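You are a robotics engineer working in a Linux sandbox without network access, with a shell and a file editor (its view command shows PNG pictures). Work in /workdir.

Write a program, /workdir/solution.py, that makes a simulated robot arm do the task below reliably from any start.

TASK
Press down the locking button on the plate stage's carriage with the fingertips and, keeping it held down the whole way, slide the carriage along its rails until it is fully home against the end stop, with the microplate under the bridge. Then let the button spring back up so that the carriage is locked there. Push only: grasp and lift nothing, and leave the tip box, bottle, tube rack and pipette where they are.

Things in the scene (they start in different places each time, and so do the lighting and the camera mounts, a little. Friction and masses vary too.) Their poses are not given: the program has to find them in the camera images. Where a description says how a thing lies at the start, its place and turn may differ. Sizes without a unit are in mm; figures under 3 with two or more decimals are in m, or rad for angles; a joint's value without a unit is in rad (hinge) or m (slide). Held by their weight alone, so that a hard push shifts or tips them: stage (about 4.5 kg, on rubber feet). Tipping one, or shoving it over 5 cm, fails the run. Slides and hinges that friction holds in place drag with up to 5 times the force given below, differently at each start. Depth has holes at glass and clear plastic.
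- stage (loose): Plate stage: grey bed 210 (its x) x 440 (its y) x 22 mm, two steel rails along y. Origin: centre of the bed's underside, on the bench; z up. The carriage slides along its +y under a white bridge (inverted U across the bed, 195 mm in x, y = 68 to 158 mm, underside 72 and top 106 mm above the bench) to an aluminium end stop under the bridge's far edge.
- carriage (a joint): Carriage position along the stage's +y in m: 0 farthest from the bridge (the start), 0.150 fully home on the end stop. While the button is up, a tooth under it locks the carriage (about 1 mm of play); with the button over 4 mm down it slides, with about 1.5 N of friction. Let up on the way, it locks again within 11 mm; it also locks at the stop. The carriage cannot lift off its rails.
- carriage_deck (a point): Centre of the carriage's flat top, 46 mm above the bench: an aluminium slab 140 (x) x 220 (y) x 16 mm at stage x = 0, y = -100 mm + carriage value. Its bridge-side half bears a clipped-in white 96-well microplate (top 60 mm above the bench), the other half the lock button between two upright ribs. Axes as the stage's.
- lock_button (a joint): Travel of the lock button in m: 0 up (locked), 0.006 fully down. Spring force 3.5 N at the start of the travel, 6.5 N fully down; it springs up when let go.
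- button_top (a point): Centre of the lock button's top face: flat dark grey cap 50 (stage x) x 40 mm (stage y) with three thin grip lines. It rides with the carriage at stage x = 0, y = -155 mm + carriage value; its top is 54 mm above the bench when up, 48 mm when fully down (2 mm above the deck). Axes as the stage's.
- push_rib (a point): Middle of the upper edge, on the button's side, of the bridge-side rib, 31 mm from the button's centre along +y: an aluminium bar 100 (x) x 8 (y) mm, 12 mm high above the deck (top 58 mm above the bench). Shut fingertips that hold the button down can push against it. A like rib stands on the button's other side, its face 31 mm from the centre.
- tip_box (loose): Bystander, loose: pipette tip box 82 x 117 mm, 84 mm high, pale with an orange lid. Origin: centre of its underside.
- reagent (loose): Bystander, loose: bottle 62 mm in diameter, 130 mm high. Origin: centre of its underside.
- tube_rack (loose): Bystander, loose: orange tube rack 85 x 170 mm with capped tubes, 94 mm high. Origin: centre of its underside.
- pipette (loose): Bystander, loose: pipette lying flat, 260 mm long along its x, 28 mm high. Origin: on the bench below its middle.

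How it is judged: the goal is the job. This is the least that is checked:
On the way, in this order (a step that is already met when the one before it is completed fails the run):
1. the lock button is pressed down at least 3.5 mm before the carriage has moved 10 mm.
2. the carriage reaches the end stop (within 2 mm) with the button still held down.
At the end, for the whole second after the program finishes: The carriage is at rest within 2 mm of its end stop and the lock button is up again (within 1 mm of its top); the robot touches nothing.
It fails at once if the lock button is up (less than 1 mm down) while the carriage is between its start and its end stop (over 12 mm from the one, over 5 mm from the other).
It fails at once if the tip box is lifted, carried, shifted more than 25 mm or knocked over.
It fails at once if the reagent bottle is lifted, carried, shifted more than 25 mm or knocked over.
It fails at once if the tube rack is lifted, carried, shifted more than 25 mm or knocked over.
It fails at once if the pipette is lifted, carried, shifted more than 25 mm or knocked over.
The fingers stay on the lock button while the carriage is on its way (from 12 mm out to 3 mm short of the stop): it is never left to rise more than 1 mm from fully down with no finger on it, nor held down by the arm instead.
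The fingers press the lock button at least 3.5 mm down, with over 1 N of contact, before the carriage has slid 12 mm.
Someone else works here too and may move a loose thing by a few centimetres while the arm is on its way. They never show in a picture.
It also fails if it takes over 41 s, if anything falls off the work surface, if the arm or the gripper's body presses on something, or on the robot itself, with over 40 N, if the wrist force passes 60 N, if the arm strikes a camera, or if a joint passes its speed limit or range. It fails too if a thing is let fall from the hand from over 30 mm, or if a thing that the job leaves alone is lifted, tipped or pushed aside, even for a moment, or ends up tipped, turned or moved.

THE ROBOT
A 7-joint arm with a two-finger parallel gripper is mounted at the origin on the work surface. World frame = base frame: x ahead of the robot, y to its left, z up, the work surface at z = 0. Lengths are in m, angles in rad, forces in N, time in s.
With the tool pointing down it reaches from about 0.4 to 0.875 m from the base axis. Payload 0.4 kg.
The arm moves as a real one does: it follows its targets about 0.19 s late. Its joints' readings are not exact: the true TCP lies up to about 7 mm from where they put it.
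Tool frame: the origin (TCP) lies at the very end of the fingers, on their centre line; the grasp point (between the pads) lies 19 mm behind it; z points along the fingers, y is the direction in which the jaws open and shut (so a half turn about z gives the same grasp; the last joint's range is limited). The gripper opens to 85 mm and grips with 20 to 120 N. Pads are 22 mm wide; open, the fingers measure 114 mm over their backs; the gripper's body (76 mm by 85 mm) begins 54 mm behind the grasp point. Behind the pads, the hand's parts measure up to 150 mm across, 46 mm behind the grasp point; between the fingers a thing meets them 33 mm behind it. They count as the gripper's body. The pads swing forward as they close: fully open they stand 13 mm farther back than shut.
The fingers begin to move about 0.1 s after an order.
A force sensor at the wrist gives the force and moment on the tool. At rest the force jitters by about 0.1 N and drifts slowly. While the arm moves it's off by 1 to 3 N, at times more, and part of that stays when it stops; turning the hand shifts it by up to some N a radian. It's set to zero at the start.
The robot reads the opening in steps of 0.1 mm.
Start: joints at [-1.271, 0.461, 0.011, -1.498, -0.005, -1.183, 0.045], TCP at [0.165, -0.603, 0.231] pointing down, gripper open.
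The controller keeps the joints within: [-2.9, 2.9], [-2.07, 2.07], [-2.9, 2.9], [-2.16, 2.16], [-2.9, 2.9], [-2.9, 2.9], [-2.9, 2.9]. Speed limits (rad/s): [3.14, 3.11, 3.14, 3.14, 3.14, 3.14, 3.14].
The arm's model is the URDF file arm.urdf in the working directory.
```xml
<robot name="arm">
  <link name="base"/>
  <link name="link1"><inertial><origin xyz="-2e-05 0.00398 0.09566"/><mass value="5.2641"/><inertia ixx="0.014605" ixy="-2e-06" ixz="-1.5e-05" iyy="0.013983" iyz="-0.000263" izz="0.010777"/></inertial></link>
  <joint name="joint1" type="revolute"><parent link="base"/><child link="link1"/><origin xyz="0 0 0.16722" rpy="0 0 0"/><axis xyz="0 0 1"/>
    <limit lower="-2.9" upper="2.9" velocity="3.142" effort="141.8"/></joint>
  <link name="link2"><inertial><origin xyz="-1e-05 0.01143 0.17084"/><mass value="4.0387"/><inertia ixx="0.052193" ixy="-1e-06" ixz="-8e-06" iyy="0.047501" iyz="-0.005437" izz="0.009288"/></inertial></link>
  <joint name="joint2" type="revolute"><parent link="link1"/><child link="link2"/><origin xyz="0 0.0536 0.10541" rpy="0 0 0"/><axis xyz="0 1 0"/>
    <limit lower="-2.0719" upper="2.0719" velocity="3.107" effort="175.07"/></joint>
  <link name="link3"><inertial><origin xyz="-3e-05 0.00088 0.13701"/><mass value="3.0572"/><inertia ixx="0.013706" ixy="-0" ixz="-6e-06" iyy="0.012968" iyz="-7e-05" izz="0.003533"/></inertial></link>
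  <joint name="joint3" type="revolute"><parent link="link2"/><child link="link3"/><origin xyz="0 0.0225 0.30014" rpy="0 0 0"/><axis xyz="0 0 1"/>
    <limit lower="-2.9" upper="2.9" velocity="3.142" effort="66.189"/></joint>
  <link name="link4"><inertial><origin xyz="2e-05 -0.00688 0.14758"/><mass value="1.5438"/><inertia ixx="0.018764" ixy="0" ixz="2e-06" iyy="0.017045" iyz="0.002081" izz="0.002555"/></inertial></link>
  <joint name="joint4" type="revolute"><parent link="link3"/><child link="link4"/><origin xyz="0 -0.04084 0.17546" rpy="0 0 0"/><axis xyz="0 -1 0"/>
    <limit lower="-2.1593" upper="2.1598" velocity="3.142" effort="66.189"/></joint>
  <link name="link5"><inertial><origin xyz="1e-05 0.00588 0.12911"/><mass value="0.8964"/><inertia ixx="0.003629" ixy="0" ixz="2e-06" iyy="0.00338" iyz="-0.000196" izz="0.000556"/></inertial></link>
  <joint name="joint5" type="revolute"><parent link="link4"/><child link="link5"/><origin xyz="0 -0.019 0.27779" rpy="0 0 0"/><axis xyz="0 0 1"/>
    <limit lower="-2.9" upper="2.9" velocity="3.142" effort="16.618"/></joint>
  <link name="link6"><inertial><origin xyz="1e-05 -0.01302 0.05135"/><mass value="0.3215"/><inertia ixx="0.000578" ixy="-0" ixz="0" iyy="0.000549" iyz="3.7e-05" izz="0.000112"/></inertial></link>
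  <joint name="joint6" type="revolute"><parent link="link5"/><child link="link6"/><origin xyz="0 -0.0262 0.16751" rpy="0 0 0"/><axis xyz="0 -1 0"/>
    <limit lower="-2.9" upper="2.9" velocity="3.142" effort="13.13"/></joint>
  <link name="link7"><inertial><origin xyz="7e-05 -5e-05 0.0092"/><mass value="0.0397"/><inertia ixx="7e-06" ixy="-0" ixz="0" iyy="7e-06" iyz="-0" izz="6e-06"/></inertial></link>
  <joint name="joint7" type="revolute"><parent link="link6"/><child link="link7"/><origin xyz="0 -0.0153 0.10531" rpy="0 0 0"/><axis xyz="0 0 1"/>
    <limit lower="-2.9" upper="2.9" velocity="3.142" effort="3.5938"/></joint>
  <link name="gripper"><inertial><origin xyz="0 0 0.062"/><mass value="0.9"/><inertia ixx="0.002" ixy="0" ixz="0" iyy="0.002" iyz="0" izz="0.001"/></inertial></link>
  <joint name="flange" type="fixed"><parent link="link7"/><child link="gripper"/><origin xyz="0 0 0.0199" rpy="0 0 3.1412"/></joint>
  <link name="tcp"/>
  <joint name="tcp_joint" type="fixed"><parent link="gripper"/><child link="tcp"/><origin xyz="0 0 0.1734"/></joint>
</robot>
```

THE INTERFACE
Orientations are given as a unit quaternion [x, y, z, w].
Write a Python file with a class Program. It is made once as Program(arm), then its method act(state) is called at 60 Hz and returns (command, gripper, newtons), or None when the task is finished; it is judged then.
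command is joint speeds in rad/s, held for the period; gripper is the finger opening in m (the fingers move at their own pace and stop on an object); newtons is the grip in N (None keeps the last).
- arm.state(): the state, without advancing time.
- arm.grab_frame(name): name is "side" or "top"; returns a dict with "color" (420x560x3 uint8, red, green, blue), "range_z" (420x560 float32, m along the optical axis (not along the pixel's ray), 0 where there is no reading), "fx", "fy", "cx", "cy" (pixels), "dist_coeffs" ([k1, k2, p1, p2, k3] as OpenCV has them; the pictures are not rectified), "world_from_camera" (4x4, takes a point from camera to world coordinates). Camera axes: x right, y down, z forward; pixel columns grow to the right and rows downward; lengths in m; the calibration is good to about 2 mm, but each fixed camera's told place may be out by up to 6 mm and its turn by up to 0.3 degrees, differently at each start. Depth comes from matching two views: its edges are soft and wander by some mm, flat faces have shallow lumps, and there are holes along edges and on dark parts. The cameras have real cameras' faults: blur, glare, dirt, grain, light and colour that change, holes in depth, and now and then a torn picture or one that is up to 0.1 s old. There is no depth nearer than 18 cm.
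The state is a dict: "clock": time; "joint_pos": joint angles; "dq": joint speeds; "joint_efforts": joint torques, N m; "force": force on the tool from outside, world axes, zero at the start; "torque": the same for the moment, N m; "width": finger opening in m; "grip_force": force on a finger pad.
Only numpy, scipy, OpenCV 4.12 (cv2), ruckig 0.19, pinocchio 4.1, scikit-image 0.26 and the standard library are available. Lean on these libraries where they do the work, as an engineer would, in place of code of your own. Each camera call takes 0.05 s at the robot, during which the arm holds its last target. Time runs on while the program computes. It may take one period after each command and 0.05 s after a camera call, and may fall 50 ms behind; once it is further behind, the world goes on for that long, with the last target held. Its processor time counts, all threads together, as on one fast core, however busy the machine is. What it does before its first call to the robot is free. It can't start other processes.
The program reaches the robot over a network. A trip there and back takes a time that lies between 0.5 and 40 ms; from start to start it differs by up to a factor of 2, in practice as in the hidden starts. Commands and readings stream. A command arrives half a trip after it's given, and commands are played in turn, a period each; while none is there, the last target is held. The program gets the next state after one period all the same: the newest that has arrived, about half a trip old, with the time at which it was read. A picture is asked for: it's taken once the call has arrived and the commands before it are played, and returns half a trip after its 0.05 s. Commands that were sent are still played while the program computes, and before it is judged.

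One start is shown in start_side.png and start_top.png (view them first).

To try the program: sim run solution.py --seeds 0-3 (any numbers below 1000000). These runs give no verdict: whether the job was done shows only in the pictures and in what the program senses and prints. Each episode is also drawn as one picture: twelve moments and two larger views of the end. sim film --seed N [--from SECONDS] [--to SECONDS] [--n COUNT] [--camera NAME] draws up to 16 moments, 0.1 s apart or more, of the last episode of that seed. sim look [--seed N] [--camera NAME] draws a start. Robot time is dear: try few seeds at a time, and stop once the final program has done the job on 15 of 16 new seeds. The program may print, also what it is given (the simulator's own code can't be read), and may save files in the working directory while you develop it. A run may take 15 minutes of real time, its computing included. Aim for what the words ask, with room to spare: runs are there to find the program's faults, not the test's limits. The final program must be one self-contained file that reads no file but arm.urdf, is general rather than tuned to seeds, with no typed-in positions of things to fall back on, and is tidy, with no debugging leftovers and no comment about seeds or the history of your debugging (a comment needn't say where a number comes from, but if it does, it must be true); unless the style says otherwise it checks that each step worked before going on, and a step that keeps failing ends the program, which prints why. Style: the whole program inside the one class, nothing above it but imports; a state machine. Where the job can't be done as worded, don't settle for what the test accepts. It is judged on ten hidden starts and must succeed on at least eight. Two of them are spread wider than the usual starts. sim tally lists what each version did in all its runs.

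View /workdir/start_side.png

View /workdir/start_top.png

```bash
cd /workdir; ls -la; sim --help; sim run --help; sim film --help; sim look --help; nproc; python3 -V
```

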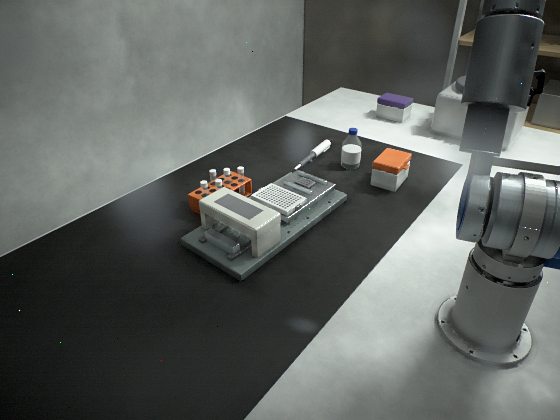

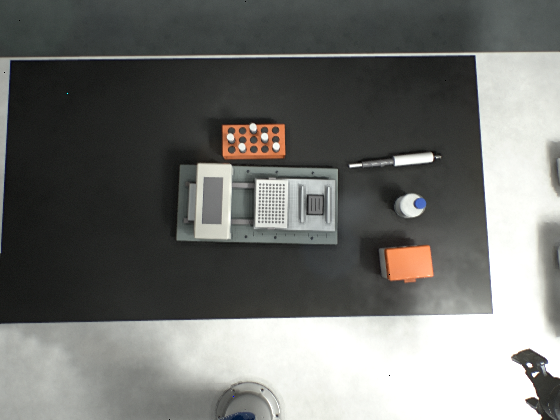

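```text
total 632
drwxr-xr-x  3 agent agent   4096 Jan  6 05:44 .
drwxr-xr-x 23 root  root    4096 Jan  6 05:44 ..
-rw-r--r--  1 agent agent   3461 Jan  1  1970 arm.urdf
drwxr-xr-x  2 agent agent   4096 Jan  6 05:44 pics
-rw-r--r--  1 agent agent 341325 Jan  1  1970 start_side.png
-rw-r--r--  1 agent agent 282776 Jan  1  1970 start_top.png
usage: sim [-h] {run,look,film,tally} ...

positional arguments:
  {run,look,film,tally}

options:
  -h, --help            show this help message and exit
usage: sim run [-h] [--seeds SEEDS] [--film] program

positional arguments:
  program

options:
  -h, --help     show this help message and exit
  --seeds SEEDS
  --film
usage: sim film [-h] [--seed SEED] [--from START] [--to STOP] [--n N]
                [--camera CAMERA]

options:
  -h, --help       show this help message and exit
  --seed SEED
  --from START
  --to STOP
  --n N
  --camera CAMERA
usage: sim look [-h] [--seed SEED] [--camera CAMERA]

options:
  -h, --help       show this help message and exit
  --seed SEED
  --camera CAMERA
4
Python 3.13.15
```

```bash
cd /workdir; for s in 1 2 3; do sim look --seed $s; done; ls pics; sim tally; python3 -c "import matplotlib; print('mpl')"
```

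```text
picture: /workdir/pics/look_1.png
picture: /workdir/pics/look_2.png
picture: /workdir/pics/look_3.png
look_1.png
look_2.png
look_3.png
no runs yet
Traceback (most recent call last):
  File "<string>", line 1, in <module>
    import matplotlib; print('mpl')
    ^^^^^^^^^^^^^^^^^
ModuleNotFoundError: No module named 'matplotlib'
```

View /workdir/pics/look_1.png

View /workdir/pics/look_2.png

View /workdir/pics/look_3.png

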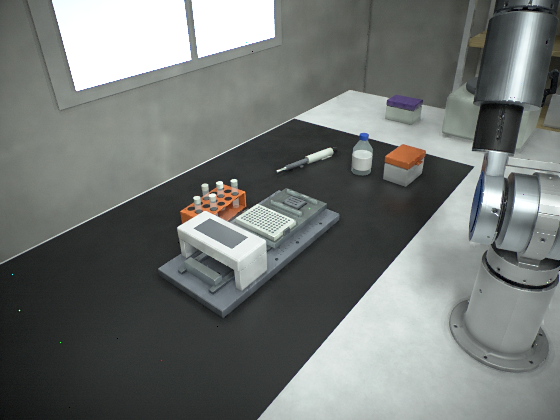

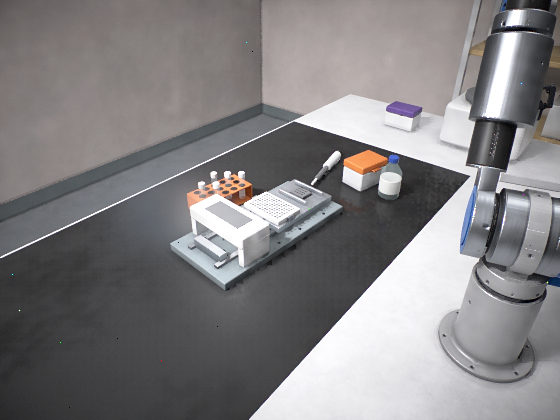

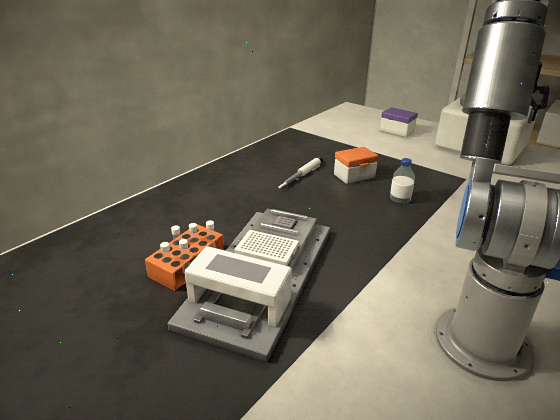

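```bash
cd /workdir; mkdir -p data dev; cat > dev/capture.py <<'E'
import numpy as np, pickle, time, os
class Program:
    def __init__(s, arm):
        s.arm=arm
    def act(s, st):
        fr=[(n,s.arm.grab_frame(n)) for n in ("top","top","top","side","side")]
        pickle.dump((st,fr),open(f"/workdir/data/cap_{time.time():.3f}.pkl","wb"))
        print(st, s.arm.state()["clock"])
        f=fr[0][1]; print({k:v for k,v in f.items() if k not in("color","range_z")})
        return None
E
sim run dev/capture.py --seeds 0-7 | cut -c1-400 | head -60; ls data; sim tally
```

```text
seed 0: ran (1.56 s)
  peaks (forces smoothed over 0.04 s; joint_speed as a share of its limit): {'wrist_N': 0.04, 'joint_speed': 0.0}
  printed:
    {'clock': 0.0, 'joint_pos': array([-1.27081009,  0.46117322,  0.01160133, -1.49913029, -0.00541046,
           -1.18282611,  0.04501902]), 'dq': array([-8.79753597e-04, -3.95790485e-04, -6.54650502e-04,  8.27556644e-04,
            5.54446987e-04, -4.40343861e-05,  1.20240427e-04]), 'joint_efforts': array([-3.12664944e-02, -2.69083279e+01, -1.02465740e+00,  1.04452301e+01,
           -4.36240535e-01, -7.30941417e-05,  3.04201471e-02]), 'force': array([0., 0., 0.]), 'torque': array([-0.00157727, -0.00102024, -0.00237247]), 'grip_force': 0.0, 'width': 0.08536} 0.2583
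    {'fx': 428.39124999999996, 'fy': 428.39124999999996, 'cx': 276.79625000000004, 'cy': 189.97875, 'dist_coeffs': array([0., 0., 0., 0., 0.]), 'world_from_camera': array([[-0.00733993, -0.99404244,  0.10874626,  0.48125169],
           [-0.9999711 ,  0.00708083, -0.00276856, -0.09358341],
           [ 0.00198205, -0.10876344, -0.99406568,  1.19926855],
           [ 0.        ,  0.        ,  0.        ,  1.        ]])}
seed 1: ran (1.56 s)
  peaks (forces smoothed over 0.04 s; joint_speed as a share of its limit): {'wrist_N': 0.04, 'joint_speed': 0.0}
  printed:
    {'clock': 0.0, 'joint_pos': array([-1.27079785,  0.46118443,  0.01158426, -1.49914247, -0.005407  ,
           -1.18279373,  0.04499483]), 'dq': array([-7.50972047e-04, -6.87314567e-05,  1.02555494e-03,  1.58942198e-03,
            6.64993938e-04, -7.12511173e-04,  3.72546957e-04]), 'joint_efforts': array([-2.68291544e-02, -2.68753098e+01, -1.00878444e+00,  1.04845343e+01,
           -4.06828498e-01,  1.26081403e-02,  2.99031737e-02]), 'force': array([0., 0., 0.]), 'torque': array([ 0.00234117, -0.0053565 ,  0.00158477]), 'grip_force': 0.0, 'width': 0.08536} 0.2583
    {'fx': 428.39124999999996, 'fy': 428.39124999999996, 'cx': 276.79625000000004, 'cy': 189.97875, 'dist_coeffs': array([0., 0., 0., 0., 0.]), 'world_from_camera': array([[-2.00611833e-02, -9.92802687e-01,  1.18069356e-01,
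             4.63745669e-01],
           [-9.99793869e-01,  2.02898788e-02,  7.35145014e-04,
            -8.30108620e-02],
           [-3.12546686e-03, -1.18030270e-01, -9.93005079e-01,
             1.22032795e+00],
           [ 0.00000000e+00,  0.00000000e+00,  0.00000000e+00,
             1.00000000e+00]])}
seed 2: ran (1.56 s)
  peaks (forces smoothed over 0.04 s; joint_speed as a share of its limit): {'wrist_N': 0.04, 'joint_speed': 0.0}
  printed:
    {'clock': 0.0, 'joint_pos': array([-1.27078137,  0.46118485,  0.01159213, -1.49913143, -0.00542032,
           -1.18278391,  0.04500298]), 'dq': array([ 0.0005499 ,  0.00028264,  0.00060247,  0.00018552,  0.00055628,
           -0.00116187,  0.00010032]), 'joint_efforts': array([-3.18621522e-02, -2.69056166e+01, -1.05813248e+00,  1.04448699e+01,
           -4.27194895e-01,  2.16779215e-03, -5.29406601e-03]), 'force': array([0., 0., 0.]), 'torque': array([ 0.00058962,  0.00307607, -0.00167534]), 'grip_force': 0.0, 'width': 0.08536} 0.2583
    {'fx': 428.39124999999996, 'fy': 428.39124999999996, 'cx': 276.79625000000004, 'cy': 189.97875, 'dist_coeffs': array([0., 0., 0., 0., 0.]), 'world_from_camera': array([[ 0.01453845, -0.99342501,  0.11355782,  0.47517506],
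           [-0.9995456 , -0.01743851, -0.02458659, -0.06605556],
           [ 0.02640522, -0.11314876, -0.99322713,  1.22563735],
           [ 0.        ,  0.        ,  0.        ,  1.        ]])}
seed 3: ran (1.56 s)
  peaks (forces smoothed over 0.04 s; joint_speed as a share of its limit): {'wrist_N': 0.04, 'joint_speed': 0.0}
  printed:
    {'clock': 0.0, 'joint_pos': array([-1.27079324,  0.46118265,  0.0115799 , -1.49913282, -0.00539053,
           -1.18280018,  0.04500684]), 'dq': array([ 9.02012472e-05,  4.56454735e-04, -9.90907704e-05,  3.90569231e-04,
            1.29612068e-04, -1.91683394e-03, -1.45273031e-05]), 'joint_efforts': array([ 1.65974849e-03, -2.68915168e+01, -1.04089414e+00,  1.04147161e+01,
           -4.28053303e-01,  2.13322818e-02,  3.67941765e-02]), 'force': array([0., 0., 0.]), 'torque': array([-0.00155815, -0.00216611, -0.00331236]), 'grip_force': 0.0, 'width': 0.08536} 0.2583
    {'fx': 428.39124999999996, 'fy': 428.39124999999996, 'cx': 276.79625000000004, 'cy': 189.97875, 'dist_coeffs': array([0., 0., 0., 0., 0.]), 'world_from_camera': array([[ 0.02335681, -0.99625063,  0.08330146,  0.48820478],
           [-0.9996936 , -0.0225917 ,  0.01011577, -0.08285381],
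           [-0.00819592, -0.08351221, -0.99647305,  1.22654768],
           [ 0.        ,  0.        ,  0.        ,  1.        ]])}
seed 4: ran (1.56 s)
  peaks (forces smoothed over 0.04 s; joint_speed as a share of its limit): {'wrist_N': 0.04, 'joint_speed': 0.0}
  printed:
    {'clock': 0.0, 'joint_pos': array([-1.27079496,  0.46118495,  0.01158867, -1.49912301, -0.00540445,
           -1.18280101,  0.04498028]), 'dq': array([-2.53711219e-04, -4.22139845e-04, -3.29602803e-04,  1.03525603e-03,
            4.67375089e-04, -1.55740051e-03, -1.68106863e-05]), 'joint_efforts': array([-2.00130609e-02, -2.69323383e+01, -1.05296000e+00,  1.04509251e+01,
           -4.43073612e-01,  4.56353487e-02, -1.32926781e-02]), 'force': array([0., 0., 0.]), 'torque': array([ 0.00615244, -0.00441894,  0.00660702]), 'grip_force': 0.0, 'width': 0.08536} 0.2583
    {'fx': 428.39124999999996, 'fy': 428.39124999999996, 'cx': 276.79625000000004, 'cy': 189.97875, 'dist_coeffs': array([0., 0., 0., 0., 0.]), 'world_from_camera': array([[ 0.01198172, -0.99259886,  0.12084678,  0.46480174],
           [-0.99982367, -0.01014509,  0.01580188, -0.09611377],
           [-0.01445892, -0.1210148 , -0.99254539,  1.22371681],
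           [ 0.        ,  0.        ,  0.        ,  1.        ]])}
seed 5: ran (1.56 s)
cap_1799214308.593.pkl
cap_1799214308.660.pkl
cap_1799214308.858.pkl
cap_1799214309.350.pkl
cap_1799214313.822.pkl
cap_1799214314.003.pkl
cap_1799214314.664.pkl
cap_1799214315.527.pkl
version 1, dev/capture.py: 8 runs, on seeds 0-7; peak wrist force 0 N, highest fall 0 mm, largest shift of a thing to be left alone 0 mm
The program as it stands hasn't run.
```

```bash
cd /workdir; cat > dev/view.py <<'E'
import pickle,glob,cv2,numpy as np
def cloud(f):
    v,u=np.mgrid[:420,:560]
    z=f['range_z']; p=np.stack([(u-f['cx'])/f['fx']*z,(v-f['cy'])/f['fy']*z,z],-1)
    T=f['world_from_camera']; return p@T[:3,:3].T+T[:3,3]
rows=[]
for fn in sorted(glob.glob('data/cap*')):
    st,fr=pickle.load(open(fn,'rb'))
    f=fr[0][1]; P=cloud(f)
    print(fn, f['dist_coeffs'], fr[3][1]['dist_coeffs'], fr[3][1]['fx'], fr[3][1]['world_from_camera'][:3,3])
    h=np.clip((P[...,2]+0.01)/0.13,0,1); im=cv2.applyColorMap((h*255).astype(np.uint8),cv2.COLORMAP_TURBO); im[f['range_z']==0]=0
    r=np.hstack([f['color'][80:320,130:480,::-1],im[80:320,130:480]])
    rows.append(r)
cv2.imwrite('pics/a.png',cv2.resize(np.vstack(rows[:4]),None,fx=1.8,fy=1.8,interpolation=cv2.INTER_CUBIC))
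cv2.imwrite('pics/b.png',cv2.resize(np.vstack(rows[4:8]),None,fx=1.8,fy=1.8,interpolation=cv2.INTER_CUBIC))
E
python3 dev/view.py
```

View /workdir/pics/a.png

View /workdir/pics/b.png

```text
data/cap_1799214308.593.pkl [0. 0. 0. 0. 0.] [0. 0. 0. 0. 0.] 428.39124999999996 [-0.0557701   0.70439987  0.64799342]
data/cap_1799214308.660.pkl [0. 0. 0. 0. 0.] [0. 0. 0. 0. 0.] 428.39124999999996 [-0.03947639  0.69880567  0.68347286]
data/cap_1799214308.858.pkl [0. 0. 0. 0. 0.] [0. 0. 0. 0. 0.] 428.39124999999996 [-0.03574984  0.69487443  0.66171621]
data/cap_1799214309.350.pkl [0. 0. 0. 0. 0.] [0. 0. 0. 0. 0.] 428.39124999999996 [-0.03531653  0.68054552  0.64729787]
data/cap_1799214313.822.pkl [0. 0. 0. 0. 0.] [0. 0. 0. 0. 0.] 428.39124999999996 [-0.02011664  0.66773131  0.67625901]
data/cap_1799214314.003.pkl [0. 0. 0. 0. 0.] [0. 0. 0. 0. 0.] 428.39124999999996 [-0.05272471  0.69156343  0.66716129]
data/cap_1799214314.664.pkl [0. 0. 0. 0. 0.] [0. 0. 0. 0. 0.] 428.39124999999996 [-0.03516452  0.6811076   0.66055937]
data/cap_1799214315.527.pkl [0. 0. 0. 0. 0.] [0. 0. 0. 0. 0.] 428.39124999999996 [-0.0537574   0.67628613  0.66773355]
```

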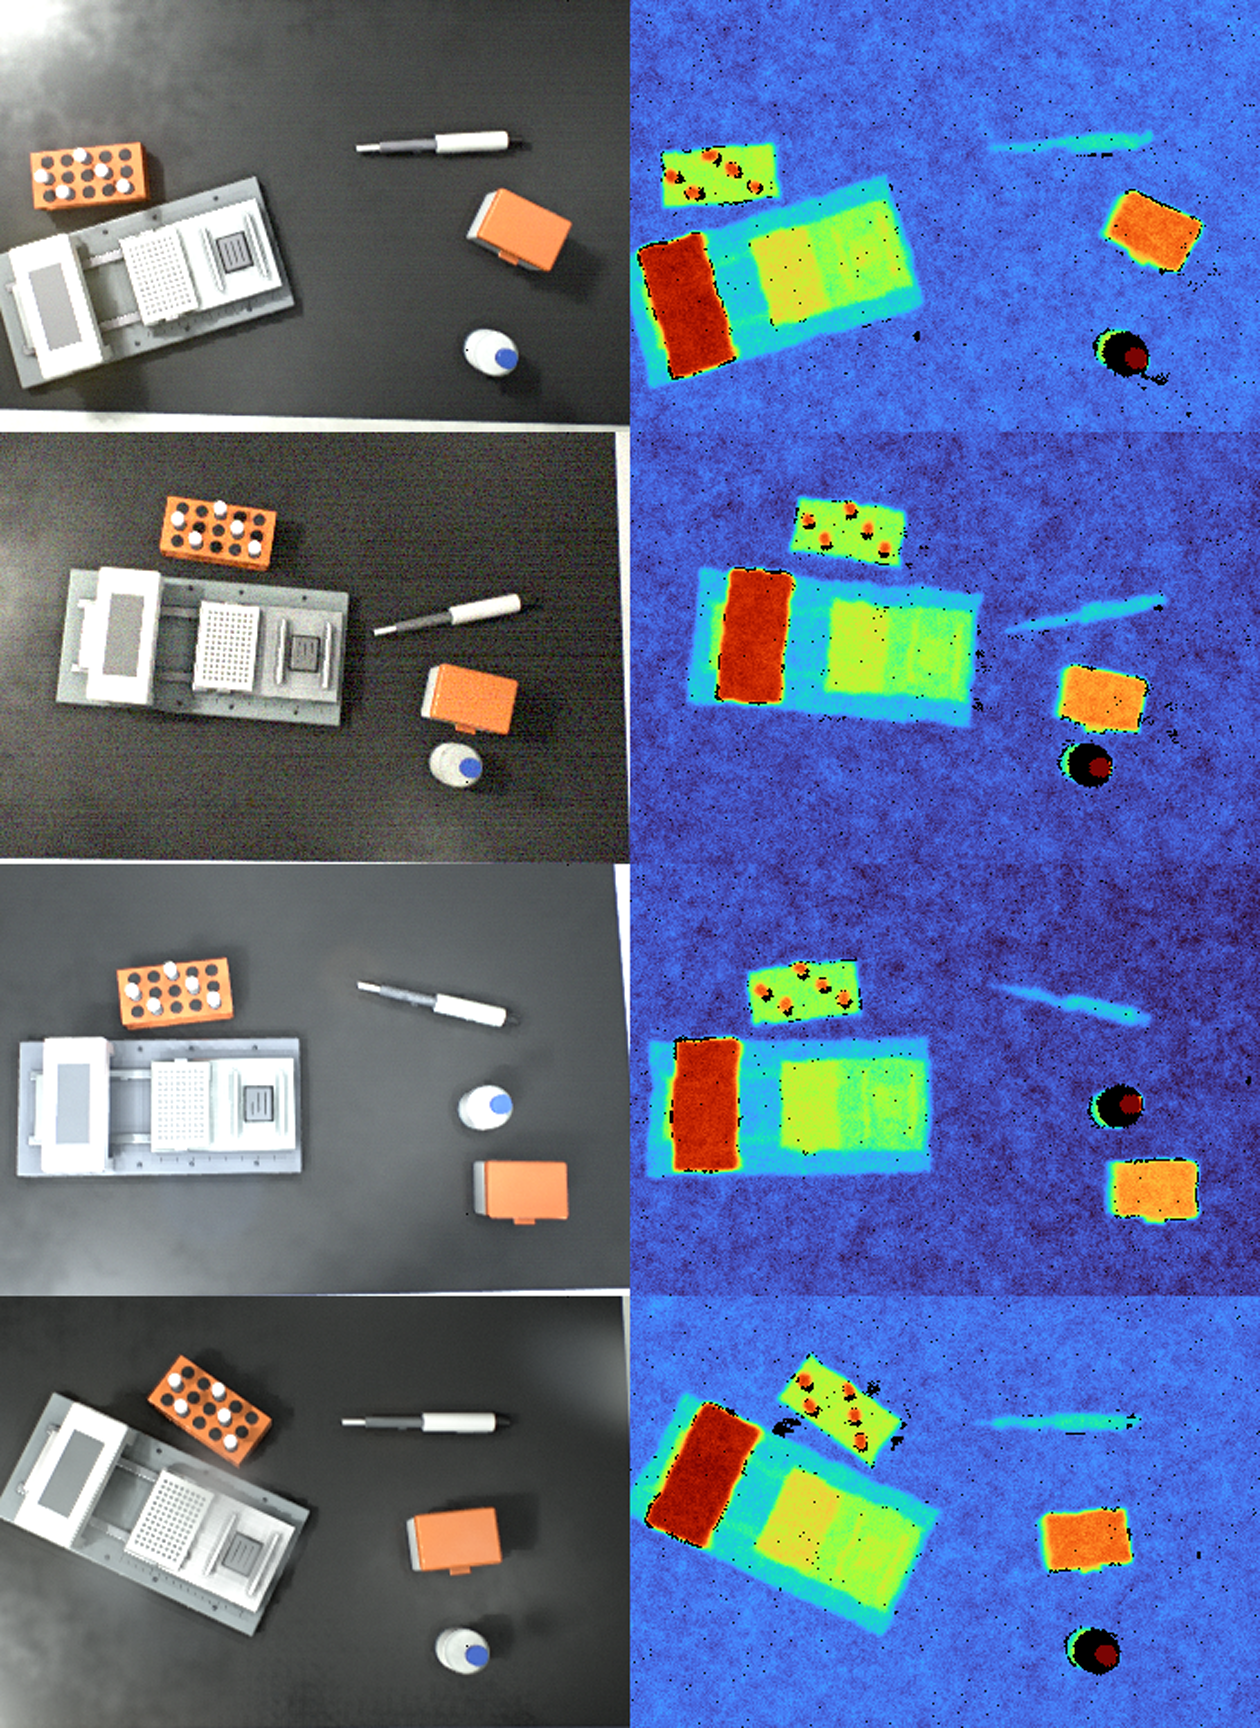

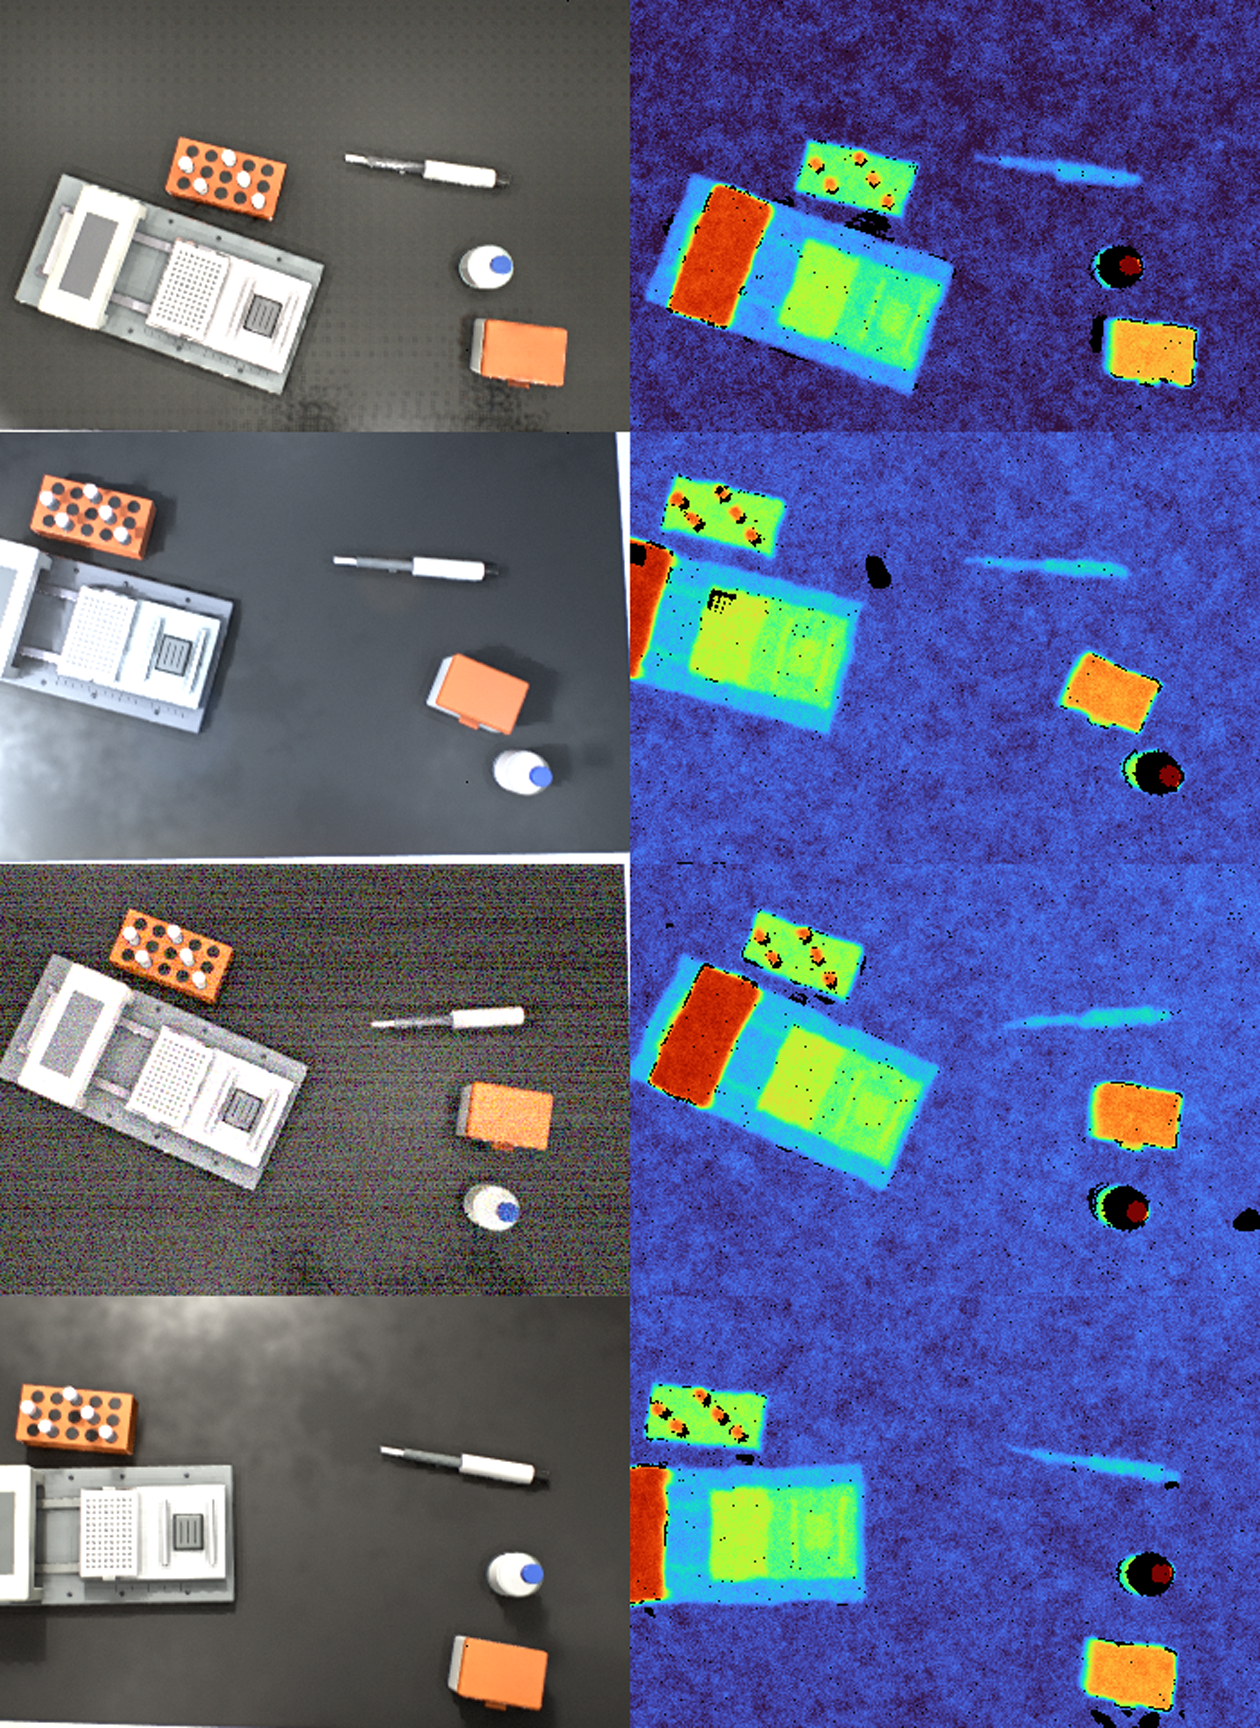

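```bash
cd /workdir; cat > dev/fit.py <<'E'
import pickle,glob,cv2,numpy as np,time
from scipy.optimize import least_squares
from scipy.spatial.transform import Rotation as Rot
def cloud(f):
    v,u=np.mgrid[:420,:560]
    z=f['range_z']; p=np.stack([(u-f['cx'])/f['fx']*z,(v-f['cy'])/f['fy']*z,z],-1)[z>0]
    T=f['world_from_camera']; return p@T[:3,:3].T+T[:3,3]
def level(P,c):
    Q=P[(P[:,0]>0.2)&(P[:,0]<0.95)&(abs(P[:,1])<0.55)][::5]
    co=np.zeros(3); A=np.c_[Q[:,:2]-[.55,0],np.ones(len(Q))]
    for tol in(.02,.012,.008,.006):
        m=abs(Q[:,2]-A@co)<tol; co=np.linalg.lstsq(A[m],Q[m,2],rcond=None)[0]
    R=Rot.from_rotvec([-co[1],co[0],0]).as_matrix()
    z0=np.median(((Q[m]-c)@R.T+c)[:,2])
    return R,z0,co,np.std((Q[:,2]-A@co)[m])
B=np.array([[105,-220,220,-50,22],[70,-210,10,-50,46],[64,-88,-2,-50,60],[97.5,68,158,72,106]])/1000
def loc(P,s):
    c,n=np.cos(s[2]),np.sin(s[2]); d=P[:,:2]-s[:2]
    return np.c_[d[:,0]*c+d[:,1]*n,-d[:,0]*n+d[:,1]*c,P[:,2]]
def sdf(L):
    out=L[:,2].copy()
    for hx,y0,y1,z0,z1 in B:
        q=np.stack([abs(L[:,0])-hx,abs(L[:,1]-(y0+y1)/2)-(y1-y0)/2,abs(L[:,2]-(z0+z1)/2)-(z1-z0)/2])
        out=np.minimum(out,np.linalg.norm(np.maximum(q,0),axis=0)+np.minimum(q.max(0),0))
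    return out
def fit(P,s):
    for sc in (.01,.003):
        L=loc(P,s); Q=P[(abs(L[:,0])<.125)&(abs(L[:,1])<.24)&(L[:,2]<.125)]
        s=least_squares(lambda s:sdf(loc(Q,s)),s,loss='cauchy',f_scale=sc,x_scale=[1,1,5]).x
    return s
def init(P):
    b=P[(abs(P[:,2]-.106)<.006)&(P[:,0]>.25)&(P[:,0]<.95)&(abs(P[:,1])<.5)][:,:2]
    c=np.median(b,0); b=b[np.linalg.norm(b-c,axis=1)<.11]; c=b.mean(0)
    w,V=np.linalg.eigh(np.cov(b.T)); y=V[:,0]*np.sign(V[1,0])
    return np.r_[c-.113*y,np.arctan2(-y[0],y[1])]
if __name__=="__main__":
  np.set_printoptions(precision=1,suppress=True,linewidth=150)
  acc={'top':[], 'side':[]}; ims=[]
  for fn in sorted(glob.glob('data/cap*')):
    st,fr=pickle.load(open(fn,'rb')); s=None; print(fn)
    for n,f in fr:
        P=cloud(f); c=f['world_from_camera'][:3,3]
        R,z0,co,sd=level(P,c); P2=(P-c)@R.T+c-[0,0,z0]
        if s is None: s=init(P2)
        t=time.time(); s1=fit(P2,s); t=time.time()-t
        P3=P.copy(); P3[:,2]-=(P[:,:2]-[.55,0])@co[:2]+co[2]
        s2=fit(P3,s)
        k=[1e3,1e3,57.3]
        print(' ',n,'plane',co*[57.3,57.3,1e3],'sd %.1f'%(sd*1e3),'rot',s1*k,'shear',s2*k,'%.2f'%t)
        acc[n].append(loc(P2,s1))
        if f is fr[0][1]:
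            gx,gy=np.meshgrid(np.arange(-.06,.06,.0005),np.arange(-.215,-.095,.0005))
            cs,sn=np.cos(s1[2]),np.sin(s1[2])
            W=np.stack([s1[0]+gx*cs-gy*sn,s1[1]+gx*sn+gy*cs,gx*0+.054+z0],-1)
            W=(W-c)@R+c; T=f['world_from_camera']; C=(W-c)@T[:3,:3]
            im=cv2.remap(f['color'][...,::-1].copy(),(C[...,0]/C[...,2]*f['fx']+f['cx']).astype('f4'),(C[...,1]/C[...,2]*f['fy']+f['cy']).astype('f4'),cv2.INTER_CUBIC)
            cv2.rectangle(im,(70,80),(170,160),(0,0,255),1); ims.append(im)
  out=[]
  for n in acc:
    L=np.vstack(acc[n]); L=L[(abs(L[:,0])<.13)&(abs(L[:,1])<.24)]
    i=((L[:,0]+.13)/.002).astype(int); j=((L[:,1]+.24)/.002).astype(int)
    S=np.zeros((130,240));N=S.copy(); np.add.at(S,(i,j),L[:,2]); np.add.at(N,(i,j),1); H=S/np.maximum(N,1)
    if n=='top':
        print((H[60:70].mean(0)*1e3).round()); print((H[:,90:104].mean(1)*1e3).round());print((H[:,165:190].mean(1)*1e3).round())
    out.append(cv2.resize(cv2.applyColorMap(np.clip(H/.11*255,0,255).astype('u1'),cv2.COLORMAP_TURBO),None,fx=4,fy=4,interpolation=0))
  cv2.imwrite('pics/a.png',np.vstack(out+[np.hstack(ims[:4]),np.hstack(ims[4:8])]))
E
python3 dev/fit.py
```

View /workdir/pics/a.png

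```text
data/cap_1799214308.593.pkl
  top plane [-0.  -0.2  6.5] sd 2.7 rot [455.5 125.8  18.1] shear [455.4 122.3  18.1] 0.16
  top plane [ 0.  -0.2  6.5] sd 2.7 rot [454.7 126.2  18.2] shear [455.  122.5  18.2] 0.17
  top plane [ 0.  -0.2  6.4] sd 2.7 rot [454.4 126.5  18.2] shear [454.9 122.5  18.2] 0.14
  side plane [ 0.1 -0.3  2.6] sd 1.9 rot [455.1 127.7  18.2] shear [455.8 124.7  18.2] 0.12
  side plane [ 0.1 -0.3  2.5] sd 1.9 rot [454.9 127.1  18.3] shear [455.6 124.3  18.3] 0.10
data/cap_1799214308.660.pkl
  top plane [0.2 0.  1.6] sd 2.7 rot [582.2   0.4  -3.9] shear [586.6   0.7  -3.9] 0.18
  top plane [0.2 0.  1.6] sd 2.7 rot [582.2   1.1  -3.9] shear [586.6   1.2  -3.9] 0.15
  top plane [0.2 0.  1.6] sd 2.7 rot [582.1  -0.1  -4.1] shear [586.6   0.5  -4.1] 0.12
  side plane [ 0.3  0.1 -0.4] sd 1.9 rot [585.2   1.8  -3.6] shear [588.3   3.   -3.6] 0.08
  side plane [ 0.3  0.1 -0.7] sd 1.9 rot [584.8   1.4  -3.7] shear [587.8   3.   -3.7] 0.08
data/cap_1799214308.858.pkl
  top plane [-0.1  0.3  1. ] sd 2.7 rot [542.9  79.8  -0.4] shear [541.7  85.6  -0.4] 0.11
  top plane [-0.1  0.3  1. ] sd 2.7 rot [543.   80.5  -0.5] shear [541.5  86.5  -0.5] 0.24
  top plane [-0.1  0.3  1. ] sd 2.7 rot [543.3  80.   -0.5] shear [541.9  85.8  -0.5] 0.17
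  side plane [-0.1 -0.1 -3.8] sd 1.9 rot [549.   72.4  -0.2] shear [547.4  71.8  -0.2] 0.08
  side plane [-0.1 -0.1 -3.7] sd 2.0 rot [548.7  72.5  -0.2] shear [547.2  71.8  -0.2] 0.08
data/cap_1799214309.350.pkl
  top plane [0.  0.1 7.9] sd 2.6 rot [585.5  76.9 -25.4] shear [585.7  78.7 -25.4] 0.15
  top plane [0.  0.1 8. ] sd 2.6 rot [585.8  76.9 -25.5] shear [585.9  78.7 -25.5] 0.15
  top plane [0.  0.1 8. ] sd 2.6 rot [585.6  77.4 -25.4] shear [585.7  79.  -25.4] 0.13
  side plane [-0.2  0.1 -4.5] sd 1.9 rot [580.2  76.3 -25.2] shear [577.9  77.5 -25.2] 0.10
  side plane [-0.2  0.1 -4.6] sd 1.8 rot [580.4  75.9 -25.1] shear [578.   77.2 -25.1] 0.08
data/cap_1799214313.822.pkl
  top plane [-0.1 -0.  -5.1] sd 2.7 rot [481.1  73.7 -18.8] shear [479.7  73.3 -18.8] 0.11
  top plane [-0.1 -0.  -5. ] sd 2.7 rot [480.6  73.7 -18.5] shear [479.5  73.5 -18.5] 0.13
  top plane [-0.1 -0.  -5. ] sd 2.7 rot [481.9  73.1 -18.8] shear [480.2  72.8 -18.8] 0.11
  side plane [-0.1  0.2 -4.5] sd 1.9 rot [484.6  68.6 -18.1] shear [483.7  70.5 -18.1] 0.11
  side plane [-0.1  0.1 -4.5] sd 2.0 rot [484.6  68.9 -18.1] shear [483.3  70.5 -18.1] 0.11
data/cap_1799214314.003.pkl
  top plane [-0.   0.   1.2] sd 2.6 rot [603.  194.7 -15.6] shear [603.  195.4 -15.6] 0.16
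  top plane [0.  0.  1.3] sd 2.6 rot [601.9 195.3 -15.5] shear [602.4 196.  -15.5] 0.15
  top plane [0.  0.  1.3] sd 2.6 rot [602.4 195.6 -15.4] shear [602.5 195.9 -15.4] 0.14
  side plane [0.1 0.2 0.3] sd 1.9 rot [601.3 192.2 -15.3] shear [602.5 193.9 -15.3] 0.11
  side plane [0.1 0.2 0.3] sd 2.0 rot [601.5 192.4 -15.4] shear [602.5 194.1 -15.4] 0.11
data/cap_1799214314.664.pkl
  top plane [ 0.1 -0.3  1.2] sd 2.7 rot [597.8  84.1 -23.1] shear [599.2  79.  -23.1] 0.18
  top plane [ 0.1 -0.2  1.3] sd 2.7 rot [597.8  83.4 -23.3] shear [599.3  78.5 -23.3] 0.18
  top plane [ 0.1 -0.3  1.3] sd 2.7 rot [597.3  83.8 -23.1] shear [599.   78.7 -23.1] 0.15
  side plane [ 0.2 -0.   2.1] sd 1.9 rot [600.4  80.1 -23.4] shear [603.1  79.7 -23.4] 0.12
  side plane [ 0.2 -0.1  2.1] sd 1.9 rot [600.5  79.7 -23.3] shear [603.   79.1 -23.3] 0.11
data/cap_1799214315.527.pkl
  top plane [ 0.2 -0.  -0.4] sd 2.7 rot [530.7 197.6   2.7] shear [535.4 196.8   2.7] 0.16
  top plane [ 0.2 -0.  -0.4] sd 2.7 rot [530.5 197.4   2.6] shear [535.2 196.7   2.6] 0.16
  top plane [ 0.2 -0.  -0.4] sd 2.6 rot [530.7 198.6   2.7] shear [535.2 197.7   2.7] 0.15
  side plane [0.  0.  0.9] sd 1.9 rot [538.4 201.4   3.1] shear [538.6 201.4   3.1] 0.13
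  side plane [-0.   0.   0.9] sd 1.9 rot [538.8 201.    3.1] shear [538.6 201.2   3.1] 0.14
[ -0.  -0.  -1.  -0.   0.   0.   3.   6.   9.  15.  20.  23.  28.  32.  38.  42.  45.  45.  46.  46.  48.  51.  53.  54.  54.  52.  49.  48.  47.
  47.  48.  50.  51.  52.  53.  53.  53.  53.  53.  54.  53.  54.  53.  53.  53.  54.  54.  53.  54.  53.  51.  50.  49.  48.  47.  48.  50.  52.
  54.  54.  53.  50.  48.  46.  45.  45.  45.  45.  45.  46.  46.  46.  46.  46.  46.  46.  46.  48.  50.  54.  56.  59.  59.  60.  59.  59.  59.
  59.  59.  60.  60.  60.  60.  60.  60.  60.  60.  60.  60.  60.  60.  60.  60.  60.  60.  60.  60.  60.  60.  60.  60.  60.  60.  60.  60.  60.
  60.  59.  59.  57.  54.  49.  45.  39.  34.  30.  26.  24.  23.  22.  21.  21.  21.  21.  21.  21.  21.  21.  22.  21.  21.  21.  21.  21.  21.
  21.  21.  21.  21.  21.  22.  21.  27.  58.  73.  71.  63.  72.  75.  87.  98. 106. 106. 107. 106. 106. 107. 107. 107. 107. 107. 107. 107. 107.
 106. 107. 107. 106. 106. 106. 106. 106. 106. 106. 106. 106. 106. 106. 106. 106. 106. 106. 106. 105. 103. 102.  98.  95.  89.  86.  73.  67.  64.
  66.  62.  58.  54.  51.  48.  47.  44.  41.  38.  35.  30.  26.  26.  24.  22.  22.  22.  22.  21.  21.  21.  20.  18.  16.  14.  11.   7.   5.
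   3.   2.   1.   0.  -0.  -0.  -0.  -0.]
[ 0.  0.  1.  0.  0.  0.  0.  1.  1.  2.  5.  8. 12. 17. 19. 20. 21. 21. 21. 22. 22. 21. 21. 21. 22. 21. 23. 25. 32. 37. 45. 51. 56. 58. 59. 60. 60.
 60. 60. 60. 60. 60. 60. 60. 60. 61. 60. 60. 60. 60. 60. 60. 60. 60. 59. 60. 60. 59. 60. 60. 61. 60. 60. 60. 60. 59. 60. 60. 60. 60. 60. 60. 60. 60.
 60. 60. 60. 59. 59. 60. 60. 60. 60. 61. 60. 60. 60. 61. 60. 60. 60. 60. 60. 60. 60. 59. 57. 54. 48. 43. 36. 31. 27. 24. 23. 22. 22. 21. 22. 22. 22.
 21. 21. 21. 20. 19. 16. 13.  9.  6.  2.  1.  1.  0. -0.  1.  3.  5.  7. 10.]
[  0.   0.   0.   0.   0.   0.   0.   0.   1.   3.   5.  10.  20.  29.  46.  66.  82.  93. 101. 104. 105. 106. 105. 105. 105. 105. 105. 105. 105.
 105. 105. 105. 105. 106. 106. 106. 106. 106. 106. 106. 106. 106. 106. 106. 106. 106. 106. 106. 106. 106. 106. 106. 106. 106. 106. 106. 106. 106.
 106. 106. 106. 106. 106. 106. 106. 106. 106. 106. 106. 106. 107. 106. 107. 106. 106. 106. 106. 106. 106. 106. 106. 106. 106. 106. 106. 106. 106.
 106. 106. 106. 106. 106. 106. 106. 106. 106. 106. 105. 106. 106. 105. 105. 106. 106. 106. 105. 106. 106. 105. 103. 102.  98.  90.  78.  73.  63.
  49.  28.  22.  18.  11.   8.   5.   2.   1.   1.   0.  -0.   0.   1.]
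```

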